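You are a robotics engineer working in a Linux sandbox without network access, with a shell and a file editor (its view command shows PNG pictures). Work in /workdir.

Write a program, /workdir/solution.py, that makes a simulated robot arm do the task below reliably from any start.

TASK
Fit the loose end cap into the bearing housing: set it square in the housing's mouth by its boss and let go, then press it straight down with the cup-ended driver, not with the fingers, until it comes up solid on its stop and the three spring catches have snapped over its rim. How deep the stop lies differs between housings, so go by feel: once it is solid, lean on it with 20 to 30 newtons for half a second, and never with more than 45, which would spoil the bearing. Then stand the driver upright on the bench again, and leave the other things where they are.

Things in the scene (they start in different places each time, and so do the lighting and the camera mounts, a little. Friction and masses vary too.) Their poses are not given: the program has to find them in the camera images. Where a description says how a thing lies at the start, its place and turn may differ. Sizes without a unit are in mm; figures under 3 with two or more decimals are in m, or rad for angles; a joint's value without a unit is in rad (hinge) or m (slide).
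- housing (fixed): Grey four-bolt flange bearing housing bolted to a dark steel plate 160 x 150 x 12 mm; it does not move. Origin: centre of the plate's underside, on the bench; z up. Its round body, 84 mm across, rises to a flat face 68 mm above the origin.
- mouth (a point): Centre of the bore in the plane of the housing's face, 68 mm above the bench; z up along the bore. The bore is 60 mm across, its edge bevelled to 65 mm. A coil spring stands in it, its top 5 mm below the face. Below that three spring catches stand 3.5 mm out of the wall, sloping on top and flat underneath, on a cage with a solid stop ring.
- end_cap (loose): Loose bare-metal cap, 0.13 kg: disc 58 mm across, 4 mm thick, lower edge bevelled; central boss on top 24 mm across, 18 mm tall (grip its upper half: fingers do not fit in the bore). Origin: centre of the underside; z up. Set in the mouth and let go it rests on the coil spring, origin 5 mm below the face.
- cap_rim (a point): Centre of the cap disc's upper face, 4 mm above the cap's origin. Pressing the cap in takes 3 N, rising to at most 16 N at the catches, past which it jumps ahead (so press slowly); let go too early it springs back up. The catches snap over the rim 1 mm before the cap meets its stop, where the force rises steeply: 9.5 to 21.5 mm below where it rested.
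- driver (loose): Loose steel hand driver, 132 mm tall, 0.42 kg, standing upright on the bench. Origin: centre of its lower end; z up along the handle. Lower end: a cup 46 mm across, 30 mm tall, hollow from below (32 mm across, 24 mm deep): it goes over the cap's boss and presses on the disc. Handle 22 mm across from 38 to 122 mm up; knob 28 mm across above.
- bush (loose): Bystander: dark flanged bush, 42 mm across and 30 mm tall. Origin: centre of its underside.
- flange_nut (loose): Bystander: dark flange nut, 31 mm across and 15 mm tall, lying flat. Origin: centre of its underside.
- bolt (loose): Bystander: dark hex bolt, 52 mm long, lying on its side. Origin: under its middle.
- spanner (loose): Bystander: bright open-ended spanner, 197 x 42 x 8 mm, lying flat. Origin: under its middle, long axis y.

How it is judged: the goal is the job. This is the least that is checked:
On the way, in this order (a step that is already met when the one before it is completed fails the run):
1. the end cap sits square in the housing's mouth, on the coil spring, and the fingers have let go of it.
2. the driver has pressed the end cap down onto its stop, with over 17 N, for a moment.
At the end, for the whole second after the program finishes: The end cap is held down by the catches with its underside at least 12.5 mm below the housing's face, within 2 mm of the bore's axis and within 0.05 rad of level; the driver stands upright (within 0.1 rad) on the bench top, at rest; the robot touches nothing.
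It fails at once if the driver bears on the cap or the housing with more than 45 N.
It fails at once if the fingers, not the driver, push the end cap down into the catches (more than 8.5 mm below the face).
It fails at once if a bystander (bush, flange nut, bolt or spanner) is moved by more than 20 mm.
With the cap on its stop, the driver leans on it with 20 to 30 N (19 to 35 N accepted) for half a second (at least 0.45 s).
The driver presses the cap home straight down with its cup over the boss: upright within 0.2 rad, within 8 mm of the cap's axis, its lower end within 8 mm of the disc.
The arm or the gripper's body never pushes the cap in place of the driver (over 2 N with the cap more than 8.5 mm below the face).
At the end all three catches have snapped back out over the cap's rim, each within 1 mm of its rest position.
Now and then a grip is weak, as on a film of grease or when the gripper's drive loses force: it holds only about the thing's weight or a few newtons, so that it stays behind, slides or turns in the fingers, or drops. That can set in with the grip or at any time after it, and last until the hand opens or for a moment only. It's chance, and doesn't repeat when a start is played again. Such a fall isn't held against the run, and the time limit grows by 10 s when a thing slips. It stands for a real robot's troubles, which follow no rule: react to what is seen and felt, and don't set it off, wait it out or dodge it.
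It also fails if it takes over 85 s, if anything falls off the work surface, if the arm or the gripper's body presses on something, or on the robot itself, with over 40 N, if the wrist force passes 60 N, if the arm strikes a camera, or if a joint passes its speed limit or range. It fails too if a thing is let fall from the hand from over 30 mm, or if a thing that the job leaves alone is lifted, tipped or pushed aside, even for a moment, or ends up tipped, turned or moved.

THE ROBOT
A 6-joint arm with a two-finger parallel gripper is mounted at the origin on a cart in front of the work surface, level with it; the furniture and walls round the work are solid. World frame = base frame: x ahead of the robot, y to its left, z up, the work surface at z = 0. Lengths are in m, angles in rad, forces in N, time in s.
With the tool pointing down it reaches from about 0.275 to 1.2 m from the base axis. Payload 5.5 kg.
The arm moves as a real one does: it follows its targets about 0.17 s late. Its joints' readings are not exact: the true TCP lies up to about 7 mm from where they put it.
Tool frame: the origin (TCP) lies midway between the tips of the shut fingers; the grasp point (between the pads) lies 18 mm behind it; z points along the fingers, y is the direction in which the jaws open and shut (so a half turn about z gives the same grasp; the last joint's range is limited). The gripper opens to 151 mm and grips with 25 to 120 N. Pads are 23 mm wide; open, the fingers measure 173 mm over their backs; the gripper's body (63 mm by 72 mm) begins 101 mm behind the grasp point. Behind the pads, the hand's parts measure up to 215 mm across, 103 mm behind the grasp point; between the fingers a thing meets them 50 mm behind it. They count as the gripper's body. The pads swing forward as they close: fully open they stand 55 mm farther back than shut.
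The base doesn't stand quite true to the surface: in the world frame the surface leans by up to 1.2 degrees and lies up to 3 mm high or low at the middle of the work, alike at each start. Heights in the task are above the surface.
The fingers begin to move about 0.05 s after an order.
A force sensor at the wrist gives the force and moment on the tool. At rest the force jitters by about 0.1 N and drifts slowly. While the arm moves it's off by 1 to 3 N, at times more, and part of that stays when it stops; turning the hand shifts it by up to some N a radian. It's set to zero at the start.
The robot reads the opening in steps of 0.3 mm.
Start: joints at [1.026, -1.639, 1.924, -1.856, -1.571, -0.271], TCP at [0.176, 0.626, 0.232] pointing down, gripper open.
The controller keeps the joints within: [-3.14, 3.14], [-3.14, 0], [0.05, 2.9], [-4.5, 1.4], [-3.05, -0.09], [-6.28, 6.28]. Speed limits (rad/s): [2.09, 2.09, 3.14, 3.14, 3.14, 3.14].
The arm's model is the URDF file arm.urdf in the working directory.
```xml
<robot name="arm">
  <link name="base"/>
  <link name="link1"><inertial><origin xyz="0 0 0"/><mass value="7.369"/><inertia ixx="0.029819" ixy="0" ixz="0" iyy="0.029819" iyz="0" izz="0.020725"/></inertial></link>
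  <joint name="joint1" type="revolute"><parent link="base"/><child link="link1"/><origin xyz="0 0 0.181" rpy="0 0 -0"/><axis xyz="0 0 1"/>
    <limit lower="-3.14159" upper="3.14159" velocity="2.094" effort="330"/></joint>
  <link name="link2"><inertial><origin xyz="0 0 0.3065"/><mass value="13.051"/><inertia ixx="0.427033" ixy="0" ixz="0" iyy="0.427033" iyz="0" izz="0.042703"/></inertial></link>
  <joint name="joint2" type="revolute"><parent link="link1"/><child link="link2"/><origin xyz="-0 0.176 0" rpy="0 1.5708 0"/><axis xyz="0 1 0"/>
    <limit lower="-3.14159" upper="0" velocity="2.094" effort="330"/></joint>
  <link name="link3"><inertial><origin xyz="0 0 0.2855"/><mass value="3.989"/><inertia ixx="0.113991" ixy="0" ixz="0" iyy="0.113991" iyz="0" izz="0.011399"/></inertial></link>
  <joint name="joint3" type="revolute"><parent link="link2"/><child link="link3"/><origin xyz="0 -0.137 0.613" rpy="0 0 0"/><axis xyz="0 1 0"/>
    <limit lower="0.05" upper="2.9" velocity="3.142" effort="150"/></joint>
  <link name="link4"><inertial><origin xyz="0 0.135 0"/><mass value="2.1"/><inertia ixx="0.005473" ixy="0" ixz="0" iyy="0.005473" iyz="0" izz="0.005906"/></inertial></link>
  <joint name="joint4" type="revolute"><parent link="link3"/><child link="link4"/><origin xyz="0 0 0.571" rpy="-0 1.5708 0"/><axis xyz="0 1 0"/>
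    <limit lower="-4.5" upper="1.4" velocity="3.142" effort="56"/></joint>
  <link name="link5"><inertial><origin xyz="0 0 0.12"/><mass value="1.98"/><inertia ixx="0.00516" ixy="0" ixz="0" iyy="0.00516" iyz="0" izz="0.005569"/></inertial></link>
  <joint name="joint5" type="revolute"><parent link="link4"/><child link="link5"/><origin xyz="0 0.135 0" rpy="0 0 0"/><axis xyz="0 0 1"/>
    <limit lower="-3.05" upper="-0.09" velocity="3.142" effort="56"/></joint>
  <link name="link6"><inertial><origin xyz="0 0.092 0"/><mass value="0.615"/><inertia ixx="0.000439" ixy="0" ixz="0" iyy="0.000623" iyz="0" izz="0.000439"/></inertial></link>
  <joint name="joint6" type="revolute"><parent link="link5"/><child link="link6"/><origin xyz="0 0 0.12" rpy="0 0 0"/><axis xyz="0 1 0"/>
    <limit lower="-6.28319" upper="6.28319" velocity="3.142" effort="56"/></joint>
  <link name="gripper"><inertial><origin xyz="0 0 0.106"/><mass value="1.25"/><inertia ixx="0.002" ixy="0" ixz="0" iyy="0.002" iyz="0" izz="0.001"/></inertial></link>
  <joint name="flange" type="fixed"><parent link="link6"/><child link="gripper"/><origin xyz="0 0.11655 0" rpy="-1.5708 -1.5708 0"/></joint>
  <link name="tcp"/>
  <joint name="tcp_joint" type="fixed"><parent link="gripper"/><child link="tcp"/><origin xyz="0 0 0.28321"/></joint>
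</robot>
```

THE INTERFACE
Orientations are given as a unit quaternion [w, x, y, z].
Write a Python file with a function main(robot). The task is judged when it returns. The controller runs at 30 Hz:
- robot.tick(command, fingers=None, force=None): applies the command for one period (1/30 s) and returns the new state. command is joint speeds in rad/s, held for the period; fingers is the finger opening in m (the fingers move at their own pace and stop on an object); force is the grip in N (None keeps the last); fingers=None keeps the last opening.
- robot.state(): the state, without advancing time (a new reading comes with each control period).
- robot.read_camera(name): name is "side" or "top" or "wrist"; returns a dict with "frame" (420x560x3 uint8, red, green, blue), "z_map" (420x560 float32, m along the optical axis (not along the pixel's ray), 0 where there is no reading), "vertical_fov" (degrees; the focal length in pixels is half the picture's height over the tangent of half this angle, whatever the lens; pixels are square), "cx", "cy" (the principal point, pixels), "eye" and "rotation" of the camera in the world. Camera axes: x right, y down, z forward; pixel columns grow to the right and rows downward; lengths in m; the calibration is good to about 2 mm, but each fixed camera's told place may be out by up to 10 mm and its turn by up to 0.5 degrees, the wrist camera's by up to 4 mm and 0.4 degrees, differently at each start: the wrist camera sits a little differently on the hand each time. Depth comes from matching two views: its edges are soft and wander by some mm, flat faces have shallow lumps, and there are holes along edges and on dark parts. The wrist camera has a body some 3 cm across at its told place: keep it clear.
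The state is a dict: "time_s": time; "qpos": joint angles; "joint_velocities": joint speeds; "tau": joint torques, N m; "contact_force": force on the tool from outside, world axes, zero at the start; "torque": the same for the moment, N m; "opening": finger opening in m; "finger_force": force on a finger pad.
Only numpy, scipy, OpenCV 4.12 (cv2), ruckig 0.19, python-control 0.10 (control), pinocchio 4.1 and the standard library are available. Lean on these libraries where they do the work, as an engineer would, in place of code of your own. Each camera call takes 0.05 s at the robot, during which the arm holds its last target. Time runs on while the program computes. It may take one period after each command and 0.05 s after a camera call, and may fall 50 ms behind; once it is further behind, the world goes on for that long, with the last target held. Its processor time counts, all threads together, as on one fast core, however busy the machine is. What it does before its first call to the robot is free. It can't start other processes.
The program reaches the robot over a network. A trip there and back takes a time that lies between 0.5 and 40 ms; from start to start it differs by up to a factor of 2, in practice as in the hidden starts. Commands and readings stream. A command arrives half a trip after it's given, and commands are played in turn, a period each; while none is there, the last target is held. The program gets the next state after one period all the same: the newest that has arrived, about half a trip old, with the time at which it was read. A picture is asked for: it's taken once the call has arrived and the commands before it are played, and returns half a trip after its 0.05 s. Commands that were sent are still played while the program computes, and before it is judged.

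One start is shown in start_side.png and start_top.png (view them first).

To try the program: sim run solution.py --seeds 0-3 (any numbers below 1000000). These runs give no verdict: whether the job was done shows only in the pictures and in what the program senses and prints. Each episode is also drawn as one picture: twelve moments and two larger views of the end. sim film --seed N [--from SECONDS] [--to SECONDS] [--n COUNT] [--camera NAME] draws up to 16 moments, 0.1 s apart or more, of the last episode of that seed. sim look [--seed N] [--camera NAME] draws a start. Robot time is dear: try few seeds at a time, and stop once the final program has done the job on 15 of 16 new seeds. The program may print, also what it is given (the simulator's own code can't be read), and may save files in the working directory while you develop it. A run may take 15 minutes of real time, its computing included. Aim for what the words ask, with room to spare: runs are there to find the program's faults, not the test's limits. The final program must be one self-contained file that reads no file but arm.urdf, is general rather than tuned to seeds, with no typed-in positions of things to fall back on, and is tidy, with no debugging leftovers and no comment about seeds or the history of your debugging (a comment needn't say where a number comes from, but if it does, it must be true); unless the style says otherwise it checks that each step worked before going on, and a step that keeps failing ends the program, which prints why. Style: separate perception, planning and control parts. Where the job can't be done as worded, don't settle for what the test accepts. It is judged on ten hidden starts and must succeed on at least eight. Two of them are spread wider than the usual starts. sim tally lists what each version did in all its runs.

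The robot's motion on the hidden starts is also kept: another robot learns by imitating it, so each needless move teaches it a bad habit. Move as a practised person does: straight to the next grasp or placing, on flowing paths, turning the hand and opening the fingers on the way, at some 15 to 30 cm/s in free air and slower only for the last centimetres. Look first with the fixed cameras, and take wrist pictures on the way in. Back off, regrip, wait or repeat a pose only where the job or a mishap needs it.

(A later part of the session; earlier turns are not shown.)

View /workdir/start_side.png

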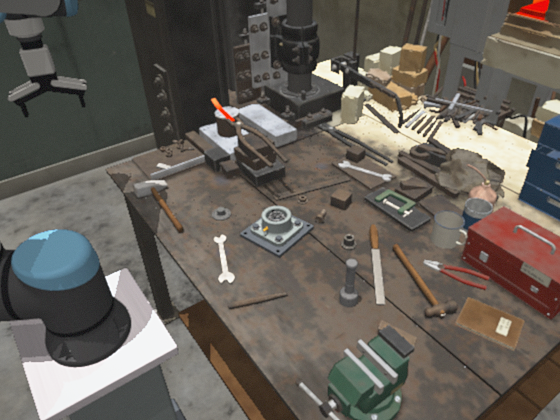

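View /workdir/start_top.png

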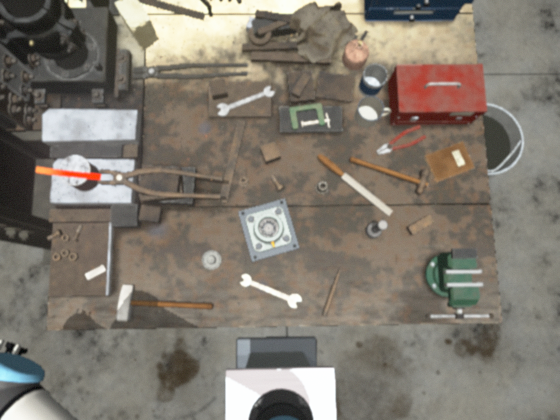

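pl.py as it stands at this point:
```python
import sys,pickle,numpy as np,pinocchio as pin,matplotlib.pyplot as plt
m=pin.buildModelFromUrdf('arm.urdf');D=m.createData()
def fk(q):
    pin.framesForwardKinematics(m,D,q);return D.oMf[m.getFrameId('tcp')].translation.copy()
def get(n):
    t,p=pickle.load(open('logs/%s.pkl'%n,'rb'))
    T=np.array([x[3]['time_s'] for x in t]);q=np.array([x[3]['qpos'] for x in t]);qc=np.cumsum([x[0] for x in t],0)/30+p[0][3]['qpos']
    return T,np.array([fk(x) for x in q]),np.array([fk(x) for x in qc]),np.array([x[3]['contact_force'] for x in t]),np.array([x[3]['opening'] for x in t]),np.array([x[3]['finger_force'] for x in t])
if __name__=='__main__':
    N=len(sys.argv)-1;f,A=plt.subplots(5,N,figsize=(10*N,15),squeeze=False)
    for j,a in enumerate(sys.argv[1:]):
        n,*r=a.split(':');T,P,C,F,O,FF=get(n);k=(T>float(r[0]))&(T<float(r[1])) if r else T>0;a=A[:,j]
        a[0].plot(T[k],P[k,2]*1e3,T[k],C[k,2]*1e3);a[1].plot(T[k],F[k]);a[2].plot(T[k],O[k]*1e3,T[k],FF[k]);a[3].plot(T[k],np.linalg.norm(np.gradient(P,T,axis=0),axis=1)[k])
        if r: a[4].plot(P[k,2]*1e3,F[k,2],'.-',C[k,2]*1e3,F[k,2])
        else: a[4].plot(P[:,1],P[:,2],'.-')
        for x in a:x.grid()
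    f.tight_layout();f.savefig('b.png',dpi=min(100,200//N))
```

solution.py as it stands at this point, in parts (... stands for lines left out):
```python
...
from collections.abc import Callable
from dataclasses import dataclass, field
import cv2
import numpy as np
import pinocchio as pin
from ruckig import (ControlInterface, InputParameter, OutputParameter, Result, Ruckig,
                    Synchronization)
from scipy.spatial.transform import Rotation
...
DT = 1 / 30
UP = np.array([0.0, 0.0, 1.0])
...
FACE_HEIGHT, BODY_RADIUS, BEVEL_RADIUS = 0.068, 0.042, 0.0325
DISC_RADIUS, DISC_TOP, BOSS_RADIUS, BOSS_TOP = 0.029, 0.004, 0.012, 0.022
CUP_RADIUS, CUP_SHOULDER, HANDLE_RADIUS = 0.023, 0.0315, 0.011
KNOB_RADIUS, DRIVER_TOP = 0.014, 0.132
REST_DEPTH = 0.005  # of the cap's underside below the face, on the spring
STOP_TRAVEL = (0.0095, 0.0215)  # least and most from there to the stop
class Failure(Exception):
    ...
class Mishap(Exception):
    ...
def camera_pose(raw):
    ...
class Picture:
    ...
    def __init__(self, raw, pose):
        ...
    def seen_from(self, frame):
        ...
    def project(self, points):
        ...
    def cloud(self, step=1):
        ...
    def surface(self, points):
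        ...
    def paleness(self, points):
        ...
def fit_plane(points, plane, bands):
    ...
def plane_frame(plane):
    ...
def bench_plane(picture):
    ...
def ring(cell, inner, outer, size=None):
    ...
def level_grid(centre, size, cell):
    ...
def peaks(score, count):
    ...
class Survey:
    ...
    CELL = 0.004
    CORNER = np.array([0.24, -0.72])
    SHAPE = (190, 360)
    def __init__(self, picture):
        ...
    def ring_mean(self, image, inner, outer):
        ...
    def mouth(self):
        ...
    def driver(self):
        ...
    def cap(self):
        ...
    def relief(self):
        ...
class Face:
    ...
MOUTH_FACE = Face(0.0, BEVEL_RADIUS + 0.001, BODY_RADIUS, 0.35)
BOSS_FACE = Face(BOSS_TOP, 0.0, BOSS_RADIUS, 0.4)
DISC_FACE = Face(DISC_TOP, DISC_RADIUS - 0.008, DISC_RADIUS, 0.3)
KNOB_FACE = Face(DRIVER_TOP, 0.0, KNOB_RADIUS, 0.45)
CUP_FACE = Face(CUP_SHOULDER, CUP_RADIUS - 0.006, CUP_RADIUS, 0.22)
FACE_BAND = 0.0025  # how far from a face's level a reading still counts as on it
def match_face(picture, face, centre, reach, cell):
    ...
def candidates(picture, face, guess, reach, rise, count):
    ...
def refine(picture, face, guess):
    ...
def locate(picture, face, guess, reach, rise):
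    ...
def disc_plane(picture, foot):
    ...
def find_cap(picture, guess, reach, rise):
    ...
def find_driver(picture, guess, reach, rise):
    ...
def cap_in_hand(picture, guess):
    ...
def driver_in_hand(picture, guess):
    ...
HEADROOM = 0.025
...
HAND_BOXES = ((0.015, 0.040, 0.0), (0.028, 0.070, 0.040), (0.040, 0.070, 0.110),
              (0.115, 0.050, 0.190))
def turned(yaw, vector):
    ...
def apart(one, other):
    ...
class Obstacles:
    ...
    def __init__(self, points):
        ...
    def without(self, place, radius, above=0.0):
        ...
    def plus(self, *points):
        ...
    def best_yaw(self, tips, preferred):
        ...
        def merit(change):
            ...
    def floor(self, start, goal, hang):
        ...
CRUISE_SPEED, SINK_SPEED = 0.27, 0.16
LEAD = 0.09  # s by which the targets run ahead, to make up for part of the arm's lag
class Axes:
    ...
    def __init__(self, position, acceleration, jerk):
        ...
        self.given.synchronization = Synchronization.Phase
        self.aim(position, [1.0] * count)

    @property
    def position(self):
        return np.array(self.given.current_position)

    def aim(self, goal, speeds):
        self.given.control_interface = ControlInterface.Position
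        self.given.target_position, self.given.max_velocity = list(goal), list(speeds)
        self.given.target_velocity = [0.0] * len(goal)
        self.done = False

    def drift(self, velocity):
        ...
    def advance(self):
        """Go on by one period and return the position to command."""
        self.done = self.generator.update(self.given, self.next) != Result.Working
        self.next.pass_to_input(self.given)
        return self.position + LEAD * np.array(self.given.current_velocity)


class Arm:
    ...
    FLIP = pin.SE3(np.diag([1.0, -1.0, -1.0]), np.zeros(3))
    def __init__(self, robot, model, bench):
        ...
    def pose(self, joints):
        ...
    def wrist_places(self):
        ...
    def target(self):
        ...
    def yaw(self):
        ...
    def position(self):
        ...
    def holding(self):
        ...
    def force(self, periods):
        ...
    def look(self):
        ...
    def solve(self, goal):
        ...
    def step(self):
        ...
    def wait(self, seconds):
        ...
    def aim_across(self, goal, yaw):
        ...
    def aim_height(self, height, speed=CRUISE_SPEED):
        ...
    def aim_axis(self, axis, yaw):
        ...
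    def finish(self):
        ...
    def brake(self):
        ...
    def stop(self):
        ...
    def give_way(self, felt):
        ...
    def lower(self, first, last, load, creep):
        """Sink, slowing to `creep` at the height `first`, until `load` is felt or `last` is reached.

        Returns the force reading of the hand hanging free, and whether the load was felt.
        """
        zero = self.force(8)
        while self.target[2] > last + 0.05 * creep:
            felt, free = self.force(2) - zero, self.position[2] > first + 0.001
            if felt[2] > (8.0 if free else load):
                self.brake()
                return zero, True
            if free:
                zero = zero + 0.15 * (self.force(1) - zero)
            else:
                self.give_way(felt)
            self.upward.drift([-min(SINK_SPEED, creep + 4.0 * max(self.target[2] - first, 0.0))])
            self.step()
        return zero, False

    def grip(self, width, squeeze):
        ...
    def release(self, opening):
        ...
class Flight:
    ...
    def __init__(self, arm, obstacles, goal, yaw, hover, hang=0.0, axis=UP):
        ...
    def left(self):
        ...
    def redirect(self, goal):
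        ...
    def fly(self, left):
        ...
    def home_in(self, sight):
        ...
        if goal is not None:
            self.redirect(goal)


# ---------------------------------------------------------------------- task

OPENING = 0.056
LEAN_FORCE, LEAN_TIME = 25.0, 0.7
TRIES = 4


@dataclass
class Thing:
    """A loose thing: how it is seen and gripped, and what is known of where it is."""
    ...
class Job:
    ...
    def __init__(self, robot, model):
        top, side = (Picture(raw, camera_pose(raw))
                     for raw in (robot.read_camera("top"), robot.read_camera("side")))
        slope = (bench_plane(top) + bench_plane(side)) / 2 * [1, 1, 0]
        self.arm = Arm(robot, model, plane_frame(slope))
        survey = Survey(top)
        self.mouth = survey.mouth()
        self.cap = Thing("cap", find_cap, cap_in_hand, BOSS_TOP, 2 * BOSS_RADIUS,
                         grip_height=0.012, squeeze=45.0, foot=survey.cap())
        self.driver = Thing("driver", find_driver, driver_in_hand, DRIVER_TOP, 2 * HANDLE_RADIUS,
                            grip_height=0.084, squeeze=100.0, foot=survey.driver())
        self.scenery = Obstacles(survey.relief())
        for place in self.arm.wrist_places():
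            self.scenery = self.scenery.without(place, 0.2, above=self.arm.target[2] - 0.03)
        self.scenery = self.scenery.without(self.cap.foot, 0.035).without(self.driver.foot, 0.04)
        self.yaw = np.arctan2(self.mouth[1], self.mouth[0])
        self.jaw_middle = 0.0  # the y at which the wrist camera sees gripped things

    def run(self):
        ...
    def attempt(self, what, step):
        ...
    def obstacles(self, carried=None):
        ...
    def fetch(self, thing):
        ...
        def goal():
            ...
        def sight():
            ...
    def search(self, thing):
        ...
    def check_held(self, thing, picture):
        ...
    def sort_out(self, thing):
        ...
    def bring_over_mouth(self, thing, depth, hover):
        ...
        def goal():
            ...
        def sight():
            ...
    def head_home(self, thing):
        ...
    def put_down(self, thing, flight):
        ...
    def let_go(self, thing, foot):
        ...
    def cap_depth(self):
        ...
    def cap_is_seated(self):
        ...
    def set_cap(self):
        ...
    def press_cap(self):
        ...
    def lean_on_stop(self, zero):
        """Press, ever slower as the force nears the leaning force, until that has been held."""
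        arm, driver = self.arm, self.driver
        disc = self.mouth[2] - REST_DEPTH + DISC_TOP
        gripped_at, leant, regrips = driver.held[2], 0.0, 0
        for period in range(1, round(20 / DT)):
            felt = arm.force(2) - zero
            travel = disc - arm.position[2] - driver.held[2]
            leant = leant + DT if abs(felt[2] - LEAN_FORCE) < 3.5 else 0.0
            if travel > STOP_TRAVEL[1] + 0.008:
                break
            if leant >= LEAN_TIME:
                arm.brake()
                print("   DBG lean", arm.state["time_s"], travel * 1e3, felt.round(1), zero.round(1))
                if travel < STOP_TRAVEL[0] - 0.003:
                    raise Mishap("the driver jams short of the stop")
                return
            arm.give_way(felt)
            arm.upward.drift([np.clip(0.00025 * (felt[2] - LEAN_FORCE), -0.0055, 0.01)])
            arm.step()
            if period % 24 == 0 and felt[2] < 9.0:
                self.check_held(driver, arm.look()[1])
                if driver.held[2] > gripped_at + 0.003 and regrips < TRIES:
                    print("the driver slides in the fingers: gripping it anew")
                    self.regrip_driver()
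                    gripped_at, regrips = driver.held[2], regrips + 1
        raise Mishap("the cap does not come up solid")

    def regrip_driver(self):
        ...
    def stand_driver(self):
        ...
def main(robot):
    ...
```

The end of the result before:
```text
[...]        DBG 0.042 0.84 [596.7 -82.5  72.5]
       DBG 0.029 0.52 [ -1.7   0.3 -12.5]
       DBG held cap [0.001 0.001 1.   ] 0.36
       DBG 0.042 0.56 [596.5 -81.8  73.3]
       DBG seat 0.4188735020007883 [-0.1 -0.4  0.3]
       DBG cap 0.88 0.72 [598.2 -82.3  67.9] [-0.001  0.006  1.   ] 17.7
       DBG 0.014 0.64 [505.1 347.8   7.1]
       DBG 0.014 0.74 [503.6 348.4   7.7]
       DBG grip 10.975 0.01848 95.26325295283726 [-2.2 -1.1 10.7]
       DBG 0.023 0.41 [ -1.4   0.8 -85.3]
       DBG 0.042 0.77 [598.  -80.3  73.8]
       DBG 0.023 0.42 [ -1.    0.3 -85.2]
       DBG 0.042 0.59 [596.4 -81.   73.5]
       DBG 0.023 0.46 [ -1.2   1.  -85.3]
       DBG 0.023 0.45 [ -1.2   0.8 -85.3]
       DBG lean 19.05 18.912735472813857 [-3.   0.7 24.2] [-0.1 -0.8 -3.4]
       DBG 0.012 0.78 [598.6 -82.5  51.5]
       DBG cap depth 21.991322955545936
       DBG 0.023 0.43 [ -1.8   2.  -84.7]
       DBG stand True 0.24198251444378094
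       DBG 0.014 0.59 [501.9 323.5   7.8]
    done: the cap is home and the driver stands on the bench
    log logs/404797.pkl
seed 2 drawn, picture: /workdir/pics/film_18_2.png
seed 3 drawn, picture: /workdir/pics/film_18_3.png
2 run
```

```bash
cd /workdir; python3 pl.py 404797 404797:12:25 390006:11:22; sim film --seed 3 --from 21.5 --to 24.8 --n 12 --camera wrist
```

View /workdir/b.png

```text
picture: /workdir/pics/part_0_3.png
```

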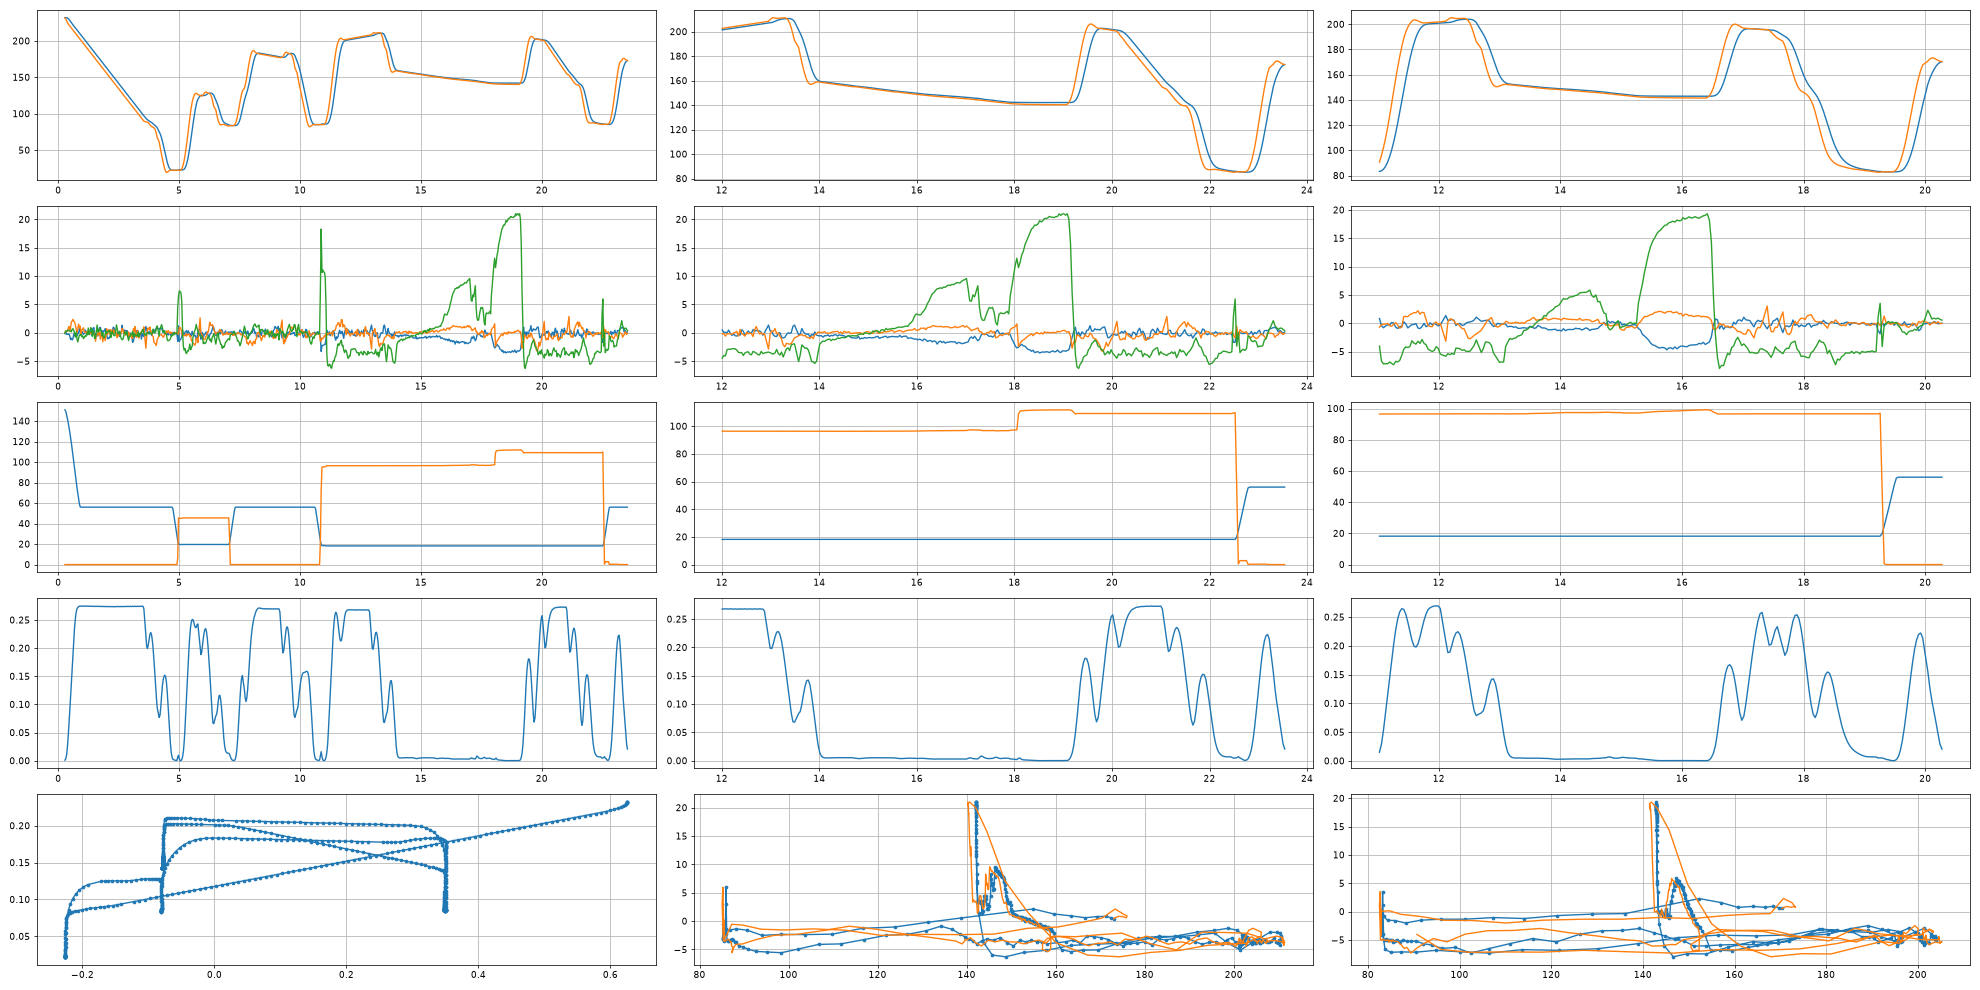

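View /workdir/pics/part_0_3.png

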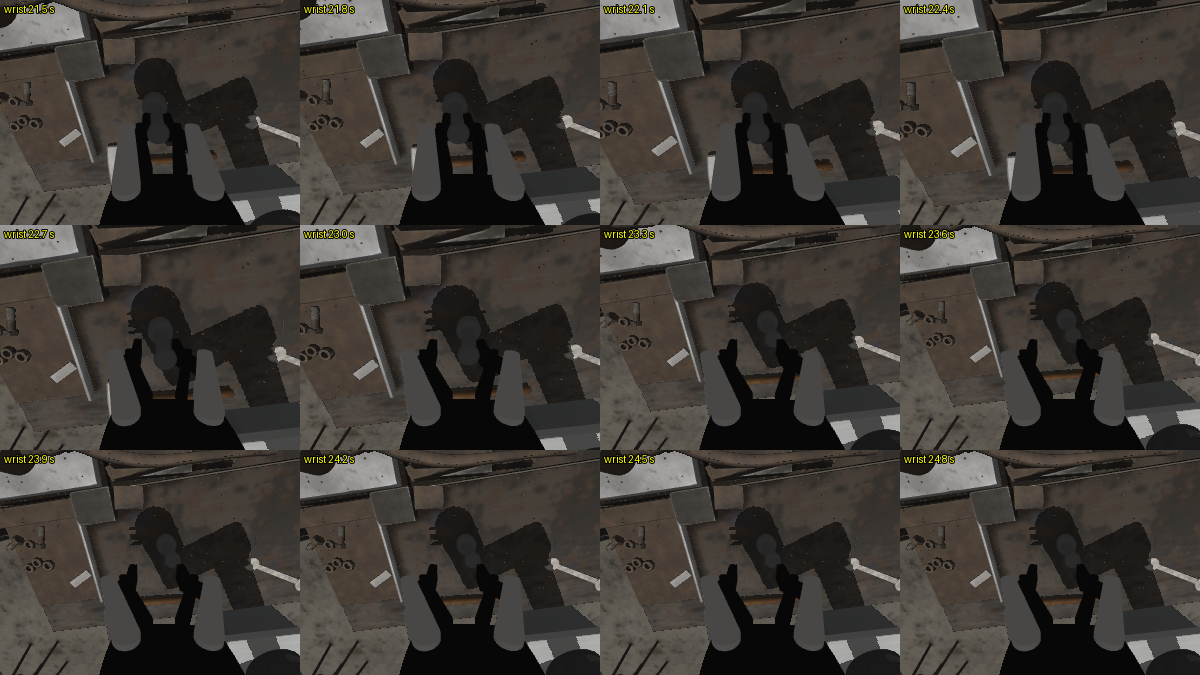

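```bash
cd /workdir; python3 - <<'E'
from solution import *
import pickle,matplotlib.pyplot as plt
f,a=plt.subplots(2,3,figsize=(20,13));a=a.ravel()
t,p=pickle.load(open('logs/404797.pkl','rb'))
m=pin.buildModelFromUrdf('arm.urdf');D=m.createData();pin.framesForwardKinematics(m,D,p[2][3]['qpos'])
mount=(D.oMf[m.getFrameId('tcp')]*Arm.FLIP).inverse()*camera_pose(p[2][2])
print([(i,x[1],round(x[3]['opening'],3)) for i,x in enumerate(p)])
for j,i in enumerate((3,6,15)):
    P=Picture(p[i][2],mount)
    # front view: image warped on plane x=+0.008
    y,z=np.meshgrid(np.arange(.06,-.06,-.0002),np.arange(.11,-.02,-.0002))
    c,r,_=P.project(np.dstack([0*y+(0.008),y,z]));im=cv2.remap(p[i][2]['frame'],c,r,cv2.INTER_CUBIC)
    a[j].imshow((im/255)**.45,extent=(60,-60,-20,110));a[j].grid()
    X=P.cloud()*1e3;X=X[(abs(X[:,1])<60)&(abs(X[:,0])<25)&(X[:,2]>-20)&(X[:,2]<110)]
    a[j+3].scatter(X[:,1],X[:,2],c=X[:,0],s=4,cmap='turbo');a[j+3].set_aspect(1);a[j+3].invert_xaxis();a[j+3].grid()
f.tight_layout();f.savefig('a.png',dpi=90)
for x in t:
    s=x[3]
    if 17.9<s['time_s']<18.25 or 22.45<s['time_s']<23.1: print(round(s['time_s'],2),round(s['opening'],4),round(s['finger_force'],1),s['contact_force'].round(1))
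E
```

View /workdir/a.png

```text
[(0, 0, 0.151), (1, 0, 0.151), (2, 0, 0.151), (3, 99, 0.056), (4, 114, 0.056), (5, 163, 0.02), (6, 181, 0.02), (7, 215, 0.056), (8, 260, 0.056), (9, 277, 0.056), (10, 368, 0.018), (11, 385, 0.018), (12, 419, 0.018), (13, 443, 0.018), (14, 576, 0.018), (15, 605, 0.018), (16, 669, 0.056)]
17.92 0.0182 97.1 [-0.4  0.6  6.6]
17.95 0.0182 97.2 [-1.1  0.8  8.3]
17.98 0.0182 97.2 [-1.6  0.9 10.2]
18.02 0.0182 97.3 [-2.3  1.1 11.9]
18.05 0.0182 97.3 [-2.7  1.6 13.1]
18.08 0.0182 108.8 [-2.6 -2.4 11.5]
18.12 0.0182 110.9 [-2.3 -1.9 12.4]
18.15 0.0182 111.2 [-2.  -1.4 13.7]
18.18 0.0182 111.3 [-2.3 -1.3 14.4]
18.22 0.0182 111.3 [-2.4 -1.  15.5]
22.46 0.0182 109.2 [-0.4  0.2 -3.3]
22.49 0.0182 109.5 [-1.7 -0.4  3.1]
22.52 0.0182 109.9 [-1.7 -0.9  6. ]
22.56 0.0199 55.3 [ 0.4  1.2 -2.4]
22.59 0.0246 0.4 [-0.1 -1.2  0.1]
22.62 0.03 2.9 [-0.   0.6 -3.5]
22.66 0.0353 2.8 [-0.1  0.3 -3.1]
22.69 0.0406 2.8 [-0.2  0.1 -2.9]
22.73 0.0459 2.8 [-0.1  0.1 -3.1]
22.76 0.0512 2.9 [ 0.   0.2 -2.8]
22.79 0.0554 0.1 [-0.2 -0.5 -0.6]
22.82 0.056 0.3 [-0.2 -0.9 -0.7]
22.86 0.056 0.3 [ 0.2 -0.8 -1.4]
22.89 0.056 0.3 [-0.4 -0.5 -1.6]
22.93 0.056 0.3 [ 0.1 -0.8 -1.4]
22.96 0.056 0.3 [-0.2 -1.  -1.6]
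22.99 0.056 0.2 [ 0.2 -0.9 -2.5]
23.02 0.056 0.2 [ 0.5 -0.5 -2.3]
23.06 0.056 0.2 [-0.3 -0.2 -2.4]
23.09 0.056 0.2 [-0.3 -0.3 -2.3]
```

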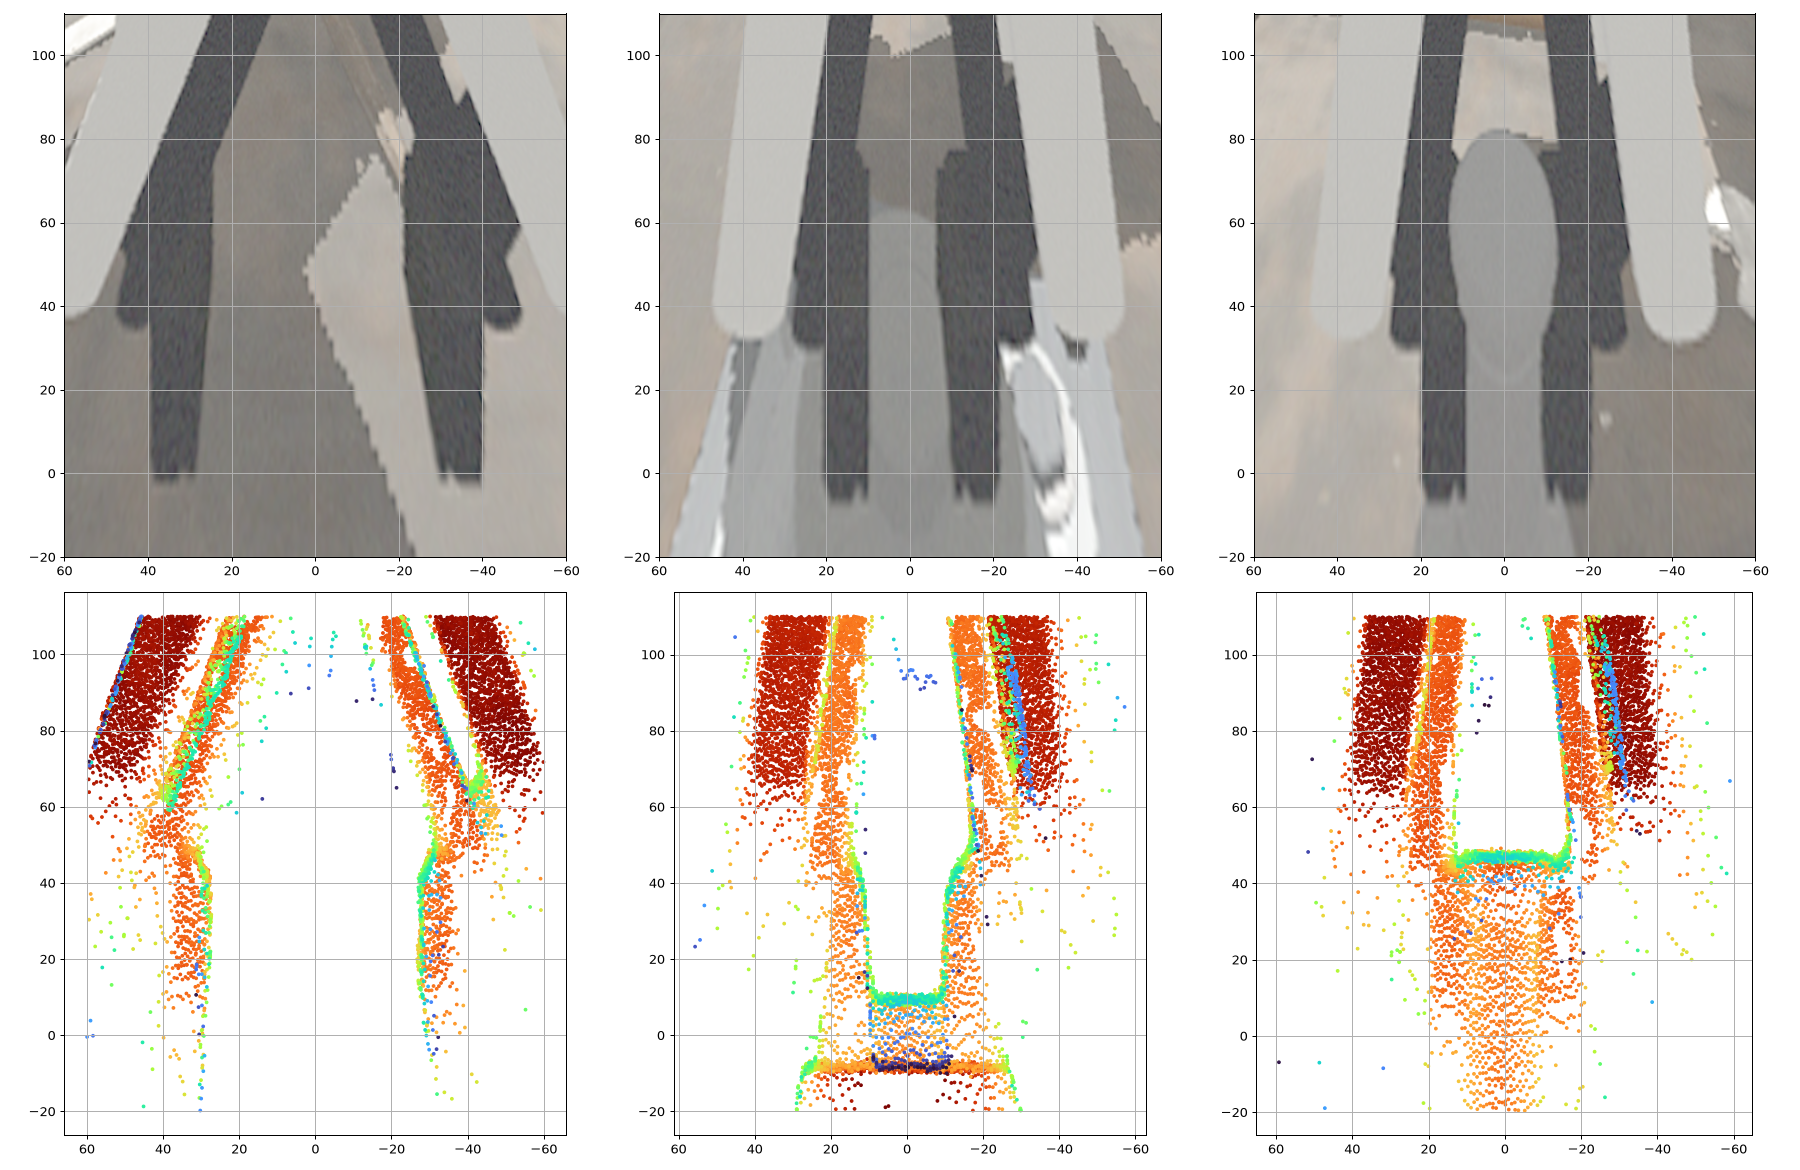

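```bash
cd /workdir; python3 - <<'E'
s=open('solution.py').read()
s=s.replace("grip_height=0.084, squeeze=100.0","grip_height=0.075, squeeze=70.0")
s=s.replace('''            self.upward.drift([-min(SINK_SPEED, creep + 4.0 * max(self.target[2] - first, 0.0))])
''','''            ahead = max(self.upward.ahead[0] - first, 0.0)
            self.upward.drift([-min(SINK_SPEED, creep + 5.5 * ahead)])
''')
s=s.replace('''    def aim(self, goal, speeds):''','''    @property
    def ahead(self):
        return self.position + LEAD * np.array(self.given.current_velocity)

    def aim(self, goal, speeds):''').replace('''        return self.position + LEAD * np.array(self.given.current_velocity)


class Arm''','''        return self.ahead


class Arm''')
open('solution.py','w').write(s)
E
cat solution.py rec.py > dev.py; sim run dev.py --seeds 3-8 > out.txt; grep -vE "DBG (0\.0|cap 0|held cap)|drawn" out.txt
```

```text
seed 3: ran (25.03 s, 0.07 s of it while the program computed)
  peaks (forces smoothed over 0.04 s; joint_speed as a share of its limit): {'wrist_N': 20.62, 'joint_speed': 0.33}
  printed:
       DBG grip 5.0333 0.0196 45.13690531253815 [-1.2  0.7  7. ]
       DBG seat 0.5927643628482471 [-0.2 -0.4  0.3]
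       DBG grip 11.2 0.019039999999999998 69.7897968571214 [-0.4  0.5  5.3]
       DBG lean 19.075 18.546955152301898 [-2.7  2.3 23.6] [-0.3 -0.6 -3.4]
       DBG cap depth 21.73895708501245
       DBG stand True 0.36382202230647587
    done: the cap is home and the driver stands on the bench
    log logs/404797.pkl
seed 4: ran (23.41 s, 0.07 s of it while the program computed)
  peaks (forces smoothed over 0.04 s; joint_speed as a share of its limit): {'wrist_N': 19.29, 'joint_speed': 0.34}
  printed:
       DBG grip 5.2583 0.020159999999999997 45.346193835139275 [-1.   0.9  6.5]
       DBG seat 0.4720353949957401 [0.  0.  0.6]
       DBG grip 11.2833 0.019039999999999998 69.32055917125467 [-1.8  1.   7.3]
       DBG lean 17.55 12.552272475424745 [-3.   2.1 23.4] [-0.1  0.1 -4.4]
       DBG cap depth 15.852266645708358
       DBG stand True -0.02733009254708707
    done: the cap is home and the driver stands on the bench
    log logs/403281.pkl
seed 5: ran (19.41 s, 0.07 s of it while the program computed)
  peaks (forces smoothed over 0.04 s; joint_speed as a share of its limit): {'wrist_N': 21.34, 'joint_speed': 0.41}
  printed:
       DBG grip 3.6583 0.020159999999999997 45.23248761892319 [-0.8 -0.5  6.6]
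       DBG seat 0.5527623442853347 [-0.2  0.1  0.8]
       DBG grip 9.025 0.019039999999999998 69.3427315269173 [-0.7  0.3  7.6]
       DBG lean 13.9833 9.420721299022855 [-3.2  1.1 23.7] [ 0.4  0.4 -2.7]
       DBG cap depth 14.45905781192109
       DBG stand True 0.34641629364888515
    done: the cap is home and the driver stands on the bench
    log logs/378922.pkl
seed 6: ran (21.99 s, 0.07 s of it while the program computed)
  peaks (forces smoothed over 0.04 s; joint_speed as a share of its limit): {'wrist_N': 20.69, 'joint_speed': 0.28}
  printed:
       DBG grip 3.2583 0.019319999999999997 44.926988035440445 [-1.  -0.8  7.8]
       DBG seat 0.6667456326773791 [-0.5  0.4  0.6]
       DBG grip 9.425 0.019039999999999998 69.64918700275881 [-0.6  0.5  7.3]
       DBG lean 16.0 15.030158631921836 [-3.4  1.1 23.9] [ 0.4 -0.2 -3.2]
       DBG cap depth 19.147229813847346
       DBG stand True -0.04321808199418686
    done: the cap is home and the driver stands on the bench
    log logs/384928.pkl
seed 7: ran (26.75 s, 0.12 s of it while the program computed)
  peaks (forces smoothed over 0.04 s; joint_speed as a share of its limit): {'wrist_N': 21.04, 'joint_speed': 0.43}
  printed:
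       DBG grip 5.4583 0.0196 45.26852443814278 [-0.1  0.4  6.1]
       DBG seat 0.5073556388270617 [-0.1 -0.4  0.4]
       DBG grip 12.35 0.019039999999999998 69.48290219077535 [-1.  -0.4  5.6]
       DBG lean 20.175 16.299699384468873 [-2.6  2.  24.2] [ 0.2 -0.4 -3.4]
       DBG cap depth 19.364560542202764
       DBG stand True 0.040886105763901504
    done: the cap is home and the driver stands on the bench
    log logs/400582.pkl
seed 8: ran (22.14 s, 0.06 s of it while the program computed)
  peaks (forces smoothed over 0.04 s; joint_speed as a share of its limit): {'wrist_N': 20.83, 'joint_speed': 0.25}
  printed:
       DBG grip 3.1167 0.0196 45.192707777023315 [-1.2  0.5  6.8]
       DBG seat 0.4043999948002974 [0.2 0.4 0.3]
       DBG grip 9.5083 0.019039999999999998 69.45726289447009 [0.8 1.5 5.7]
       DBG lean 16.15 15.317077549010753 [-3.   1.1 23.8] [ 0.5  1.3 -3.3]
       DBG cap depth 19.38010224514961
       DBG stand True 0.044448817994605094
    done: the cap is home and the driver stands on the bench
    log logs/377710.pkl
6 run
```

```bash
cd /workdir; sed -i 's/LEAN_FORCE, LEAN_TIME = 25.0, 0.7/LEAN_FORCE, LEAN_TIME = 25.0, 0.65/; s/abs(felt\[2\] - LEAN_FORCE) < 3.5/abs(felt[2] - LEAN_FORCE) < 3.0/' solution.py
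cat > inj.py <<'E'

_tick=Rec.tick
def tick(s,c,fingers=None,force=None):
    if not hasattr(s,'n'): s.n=0;s.was=False;s.k=0;s.over=False
    closing=fingers==0.0
    if closing and not s.was: s.n+=1;s.k=0
    s.was=closing;s.k+=1
    n,t0,t1,w=INJ
    if closing and s.n==n and t0<=s.k/30<t1: fingers=w
    return _tick(s,c,fingers,force)
Rec.tick=tick
E
inj(){ (cat solution.py rec.py inj.py; echo "INJ=$2") > dev$1.py; sim run dev$1.py --seeds $1-$1 > out$1.txt; }
inj 4 "(1,0.42,0.7,0.028)" & inj 6 "(1,1.15,1.4,0.028)" & inj 7 "(2,0.9,99,0.0217)" & inj 8 "(2,3.3,99,0.0217)" & wait; for i in 4 6 7 8; do grep -vE "DBG (0\.042|cap 0.[0-3]|held cap)" out$i.txt; done
```

```text
seed 4: ran (26.9 s, 0.21 s of it while the program computed)
  peaks (forces smoothed over 0.04 s; joint_speed as a share of its limit): {'wrist_N': 19.46, 'joint_speed': 0.34}
  printed:
       DBG cap 0.86 0.64 [ 543.5 -269.4    5.3] [-0.004  0.017  1.   ] 17.7
       DBG cap 0.41 0.33 [ 548.  -251.7  -12.5] [-0.004  0.005  1.   ] 4.6
       DBG cap 0.86 0.70 [ 543.1 -270.7    5. ] [-0.009  0.008  1.   ] 17.8
       DBG grip 5.2667 0.020159999999999997 45.33621020615101 [-0.7  0.9  6.3]
    setting the cap in the mouth: it slipped out of the fingers DBG 5.7333 [ 0.544 -0.267  0.064]
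       DBG cap 0.74 0.49 [ 544.  -270.     5.4] [0.003 0.011 1.   ] 17.6
       DBG cap 0.62 0.53 [ 614.1 -345.9   -9. ] [0.011 0.021 1.   ] 6.3
       DBG cap 0.54 0.30 [616.6 -14.1  15.1] [0.363 0.086 0.928] 13.1
       DBG cap 0.55 0.28 [466.6 -54.2  -7.5] [0.026 0.031 0.999] 12.5
       DBG cap 0.52 0.38 [ 721.2 -218.2   -3.2] [-0.004  0.013  1.   ] 12.7
       DBG cap 0.48 0.20 [497.8 -49.2  15. ] [-0.363 -0.157  0.918] 12.3
       DBG cap 0.52 0.34 [574.5 -90.4  15.1] [ 0.1   -0.367  0.925] 12.5
       DBG cap 0.47 0.41 [ 637.7 -319.3   -7.5] [-0.014  0.003  1.   ] 7.6
       DBG cap 0.49 0.44 [ 676.4 -273.1   -5.6] [-0.014  0.011  1.   ] 9.7
       DBG cap 0.68 0.49 [ 544.  -269.5    5.3] [-0.006  0.008  1.   ] 17.6
       DBG cap 0.91 0.74 [ 543.9 -271.1    4.9] [-0.007  0.006  1.   ] 17.9
       DBG grip 8.6833 0.020159999999999997 45.339787155389786 [-0.9  1.2  6.8]
       DBG 0.029 0.47 [ -1.4  -0.3 -12.5]
       DBG 0.029 0.51 [ -1.4  -0.3 -12.6]
       DBG seat 0.37136877706688 [0.2 0.  0.8]
       DBG cap 0.85 0.75 [558.6 -30.1  66.4] [0.    0.007 1.   ] 17.9
       DBG 0.014 0.74 [528.7 317.3   1.5]
       DBG 0.014 0.73 [528.7 317.6   2.1]
       DBG grip 14.7083 0.019039999999999998 69.45970868994472 [-1.1  0.2  7.1]
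       DBG 0.023 0.37 [ -1.9  -0.2 -75.4]
       DBG 0.023 0.37 [ -2.   -0.2 -75.3]
       DBG 0.023 0.43 [ -1.9  -0.1 -75.4]
       DBG 0.023 0.41 [ -1.4  -0.2 -75.9]
       DBG lean 21.0833 12.952270962793305 [-3.1  1.9 23.7] [ 0.3 -0.  -4.3]
       DBG 0.012 0.80 [559.1 -30.6  56.1]
       DBG cap depth 15.862279110501122
       DBG 0.023 0.36 [ -1.3  -0.5 -75.5]
       DBG stand True 0.1931521931473057
       DBG 0.014 0.76 [528.8 317.7   2. ]
    done: the cap is home and the driver stands on the bench
    log logs/403281.pkl
seed 4 drawn, picture: /workdir/pics/film_26_4.png
1 run
seed 6: ran (26.37 s, 0.21 s of it while the program computed)
  peaks (forces smoothed over 0.04 s; joint_speed as a share of its limit): {'wrist_N': 20.32, 'joint_speed': 0.5}
  printed:
       DBG cap 0.82 0.71 [407.2 266.5   4.8] [-0.006 -0.004  1.   ] 18.1
       DBG cap 0.86 0.73 [407.4 265.7   4.1] [-0.011 -0.005  1.   ] 17.8
       DBG grip 3.2583 0.019319999999999997 44.926988035440445 [-1.  -0.8  7.8]
    setting the cap in the mouth: it slipped out of the fingers DBG 4.425 [0.458 0.116 0.12 ]
       DBG cap 0.89 0.61 [439.6 166.7   2.9] [ 0.    -0.005  1.   ] 17.7
       DBG cap 0.51 0.24 [537.6 -56.2  17.1] [ 0.274 -0.273  0.922] 13.7
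       DBG cap 0.54 0.27 [549.   32.1  16.4] [0.098 0.332 0.938] 14.0
       DBG cap 0.45 0.50 [338.7 205.7   3.2] [ 0.004 -0.001  1.   ] 21.8
       DBG cap 0.40 0.21 [463.2  43.8  13.1] [-0.176  0.394  0.902] 8.6
       DBG cap 0.45 0.41 [575.8  46.4  -5.8] [0.008 0.014 1.   ] 12.0
       DBG cap 0.43 0.52 [357.6  27.9 -12.3] [0.    0.002 1.   ] 5.6
       DBG cap 0.45 0.36 [556.6 -78.   -5.3] [ 0.015 -0.009  1.   ] 11.9
       DBG cap 0.46 0.46 [343.7 -12.2 -12.6] [-0.007 -0.013  1.   ] 5.5
       DBG cap 0.72 0.49 [439.1 168.1   3.8] [-0.006 -0.009  1.   ] 17.7
       DBG cap 0.41 0.21 [455.8 157.7 -14. ] [ 0.003 -0.013  1.   ] 4.5
       DBG cap 0.86 0.75 [440.  168.4   3.9] [-0.008  0.005  1.   ] 18.0
       DBG grip 7.9167 0.019319999999999997 44.954920560121536 [-1.6 -0.6  8. ]
       DBG 0.029 0.49 [ -1.7  -0.8 -12.2]
       DBG 0.029 0.50 [ -1.7  -0.9 -12.2]
       DBG seat 0.2455784957340057 [-0.   0.2  0.6]
       DBG cap 0.86 0.73 [499.   -5.1  66.7] [0.008 0.004 1.   ] 17.8
       DBG 0.014 0.74 [ 493.2 -366.2    5.1]
       DBG 0.014 0.76 [ 492.7 -366.5    4.5]
       DBG grip 13.8417 0.019039999999999998 69.55109986236785 [-0.8  0.1  6.8]
       DBG 0.023 0.42 [ -2.8  -1.  -75.2]
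       DBG 0.023 0.43 [ -2.6  -1.  -75.4]
       DBG 0.023 0.44 [ -2.2  -0.4 -75.5]
       DBG 0.023 0.43 [ -2.4  -1.2 -75.3]
       DBG lean 20.4167 14.631320773251687 [-3.1  1.2 23.8] [ 0.1 -0.2 -3.6]
       DBG 0.012 0.85 [499.7  -6.6  52.9]
       DBG cap depth 18.914589163015673
       DBG 0.023 0.43 [ -2.8  -0.7 -75.3]
       DBG stand True 0.33695843059085295
       DBG 0.014 0.78 [ 495.5 -365.8    4.4]
    done: the cap is home and the driver stands on the bench
    log logs/384928.pkl
seed 6 drawn, picture: /workdir/pics/film_27_6.png
1 run
seed 7: ran (59.08 s, 0.07 s of it while the program computed)
  peaks (forces smoothed over 0.04 s; joint_speed as a share of its limit): {'wrist_N': 20.62, 'joint_speed': 0.43}
  printed:
       DBG cap 0.47 0.46 [ 410.1 -326.6    4.1] [0.012 0.033 0.999] 17.7
       DBG cap 0.84 0.74 [ 409.7 -327.6    3.6] [0.003 0.015 1.   ] 17.8
       DBG grip 5.4583 0.0196 45.26852443814278 [-0.1  0.4  6.1]
       DBG 0.029 0.50 [ -0.8   0.7 -12.7]
       DBG 0.029 0.53 [ -0.8   1.1 -12.7]
       DBG seat 0.5073556388270617 [-0.1 -0.4  0.4]
       DBG cap 0.85 0.79 [604.1 -51.9  65.6] [0.    0.012 1.   ] 17.9
       DBG 0.014 0.73 [458.8 386.3   1.3]
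       DBG 0.014 0.70 [459.7 385.5   2.6]
       DBG grip 12.35 0.019039999999999998 69.48290219077535 [-1.  -0.4  5.6]
       DBG 0.023 0.41 [ -1.    0.9 -75.2]
       DBG 0.023 0.40 [ -0.9   0.5 -75.2]
       DBG 0.023 0.44 [ -1.    0.2 -75.3]
       DBG 0.023 0.42 [ -0.9   0.4 -75.3]
       DBG 0.023 0.43 [ -0.9   1.2 -75.3]
    pressing the cap home: the cap does not come up solid DBG 23.8083 [ 0.604 -0.052  0.116]
       DBG 0.023 0.40 [ -1.5   0.3 -61.8]
       DBG 0.023 0.40 [ -1.6   0.6 -61.8]
       DBG 0.023 0.39 [ -1.8   0.5 -61.7]
       DBG 0.023 0.40 [ -2.7   0.4 -61.1]
       DBG 0.023 0.39 [ -1.9   0.7 -61.9]
       DBG 0.023 0.39 [ -1.7   0.7 -61.7]
       DBG 0.023 0.41 [ -1.9   0.6 -61.7]
    pressing the cap home: the cap does not come up solid DBG 34.175 [ 0.606 -0.053  0.102]
       DBG 0.023 0.37 [ -2.2   0.3 -47.9]
       DBG 0.023 0.39 [ -2.5   0.4 -47.6]
       DBG 0.023 0.37 [ -2.4   0.6 -47.6]
       DBG 0.023 0.38 [ -2.5   0.9 -47.5]
       DBG 0.023 0.36 [ -2.5   0.5 -47.6]
       DBG 0.023 0.35 [ -2.6   0.6 -47.6]
    pressing the cap home: the cap does not come up solid DBG 44.8917 [ 0.606 -0.053  0.088]
       DBG 0.023 0.34 [ -2.2   0.4 -34.2]
       DBG 0.023 0.34 [ -2.5   0.5 -33.7]
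       DBG 0.023 0.33 [ -2.5   1.1 -33.7]
       DBG 0.023 0.34 [ -1.7   0.5 -34.8]
       DBG 0.023 0.34 [ -2.4   0.5 -34. ]
       DBG 0.023 0.36 [ -1.9   0.9 -34.5]
       DBG 0.023 0.33 [ -2.3   0.6 -33.9]
       DBG lean 52.3833 20.40165382523521 [-2.7  1.5 24.3] [ 0.1 -0.1 -3.6]
       DBG 0.012 0.84 [604.6 -52.3  51.6]
       DBG cap depth 19.070837008054863
       DBG 0.023 0.29 [ -2.6   0.6 -29.5]
       DBG stand True -0.0667879506874372
       DBG 0.014 0.78 [460.3 386.9   2.3]
    done: the cap is home and the driver stands on the bench
    log logs/400582.pkl
seed 7 drawn, picture: /workdir/pics/film_25_7.png
1 run
seed 8: ran (53.81 s, 0.07 s of it while the program computed)
  peaks (forces smoothed over 0.04 s; joint_speed as a share of its limit): {'wrist_N': 20.27, 'joint_speed': 0.25}
  printed:
       DBG cap 0.86 0.69 [453.1 312.5   7.9] [-0.007  0.001  1.   ] 17.8
       DBG cap 0.85 0.75 [453.9 312.5   6.5] [-0.008  0.001  1.   ] 17.6
       DBG grip 3.125 0.0196 45.182935148477554 [-0.8  0.8  6.6]
       DBG 0.029 0.50 [ -1.8   0.6 -12.4]
       DBG 0.029 0.55 [ -2.5   0.8 -12.3]
       DBG seat 0.30428341076976784 [0.2 0.7 0.1]
       DBG cap 0.90 0.74 [546.  -38.5  69.5] [-0.003  0.01   1.   ] 17.8
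       DBG 0.014 0.76 [ 417.4 -385.6    7.4]
       DBG 0.014 0.73 [ 416.2 -386.2    6.3]
       DBG grip 9.5167 0.019039999999999998 69.44397301029954 [0.7 1.6 5.4]
       DBG 0.023 0.42 [ -0.9   0.7 -75.1]
       DBG 0.023 0.45 [ -0.4   0.9 -75.4]
       DBG 0.023 0.45 [ -0.4   1.1 -74.8]
       DBG 0.023 0.45 [ -0.3   0.5 -75. ]
    pressing the cap home: the cap does not come up solid DBG 20.2583 [ 0.545 -0.04   0.119]
       DBG 0.023 0.41 [ -1.4   0.6 -61. ]
       DBG 0.023 0.41 [ -1.5   1.1 -60.4]
       DBG 0.023 0.42 [ -1.6   0.8 -60.4]
       DBG 0.023 0.40 [ -1.7   0.7 -60.4]
       DBG 0.023 0.39 [ -1.7   0.7 -60.4]
       DBG 0.023 0.41 [ -1.6   1.  -60.4]
    pressing the cap home: the cap does not come up solid DBG 30.675 [ 0.547 -0.04   0.105]
       DBG 0.023 0.38 [ -2.4   1.2 -46. ]
       DBG 0.023 0.37 [ -2.6   1.1 -45.8]
       DBG 0.023 0.37 [ -2.4   1.1 -45.6]
       DBG 0.023 0.36 [ -2.9   0.9 -45.6]
       DBG 0.023 0.38 [ -2.3   1.1 -45.7]
       DBG 0.023 0.38 [ -2.5   0.8 -45.6]
    pressing the cap home: the cap does not come up solid DBG 41.0833 [ 0.547 -0.04   0.09 ]
       DBG 0.023 0.34 [ -2.4   0.7 -31.9]
       DBG 0.023 0.33 [ -2.4   0.9 -31.1]
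       DBG 0.023 0.35 [ -2.1   0.6 -32.2]
       DBG 0.023 0.35 [ -2.2   0.9 -31.5]
       DBG 0.023 0.34 [ -2.8   0.9 -31.1]
       DBG 0.023 0.34 [ -2.4   0.7 -32. ]
       DBG 0.023 0.33 [ -2.8   0.8 -31. ]
       DBG lean 47.4833 16.8877010227426 [-2.7  1.3 24. ] [-0.1  0.8 -3.8]
       DBG 0.012 0.84 [545.5 -40.3  55.4]
       DBG cap depth 19.388481935164812
       DBG 0.023 0.31 [ -2.8   0.2 -29.3]
       DBG stand True -0.004168913516032491
       DBG 0.014 0.79 [ 415.7 -387.9    6.1]
    done: the cap is home and the driver stands on the bench
    log logs/377710.pkl
seed 8 drawn, picture: /workdir/pics/film_28_8.png
1 run
```

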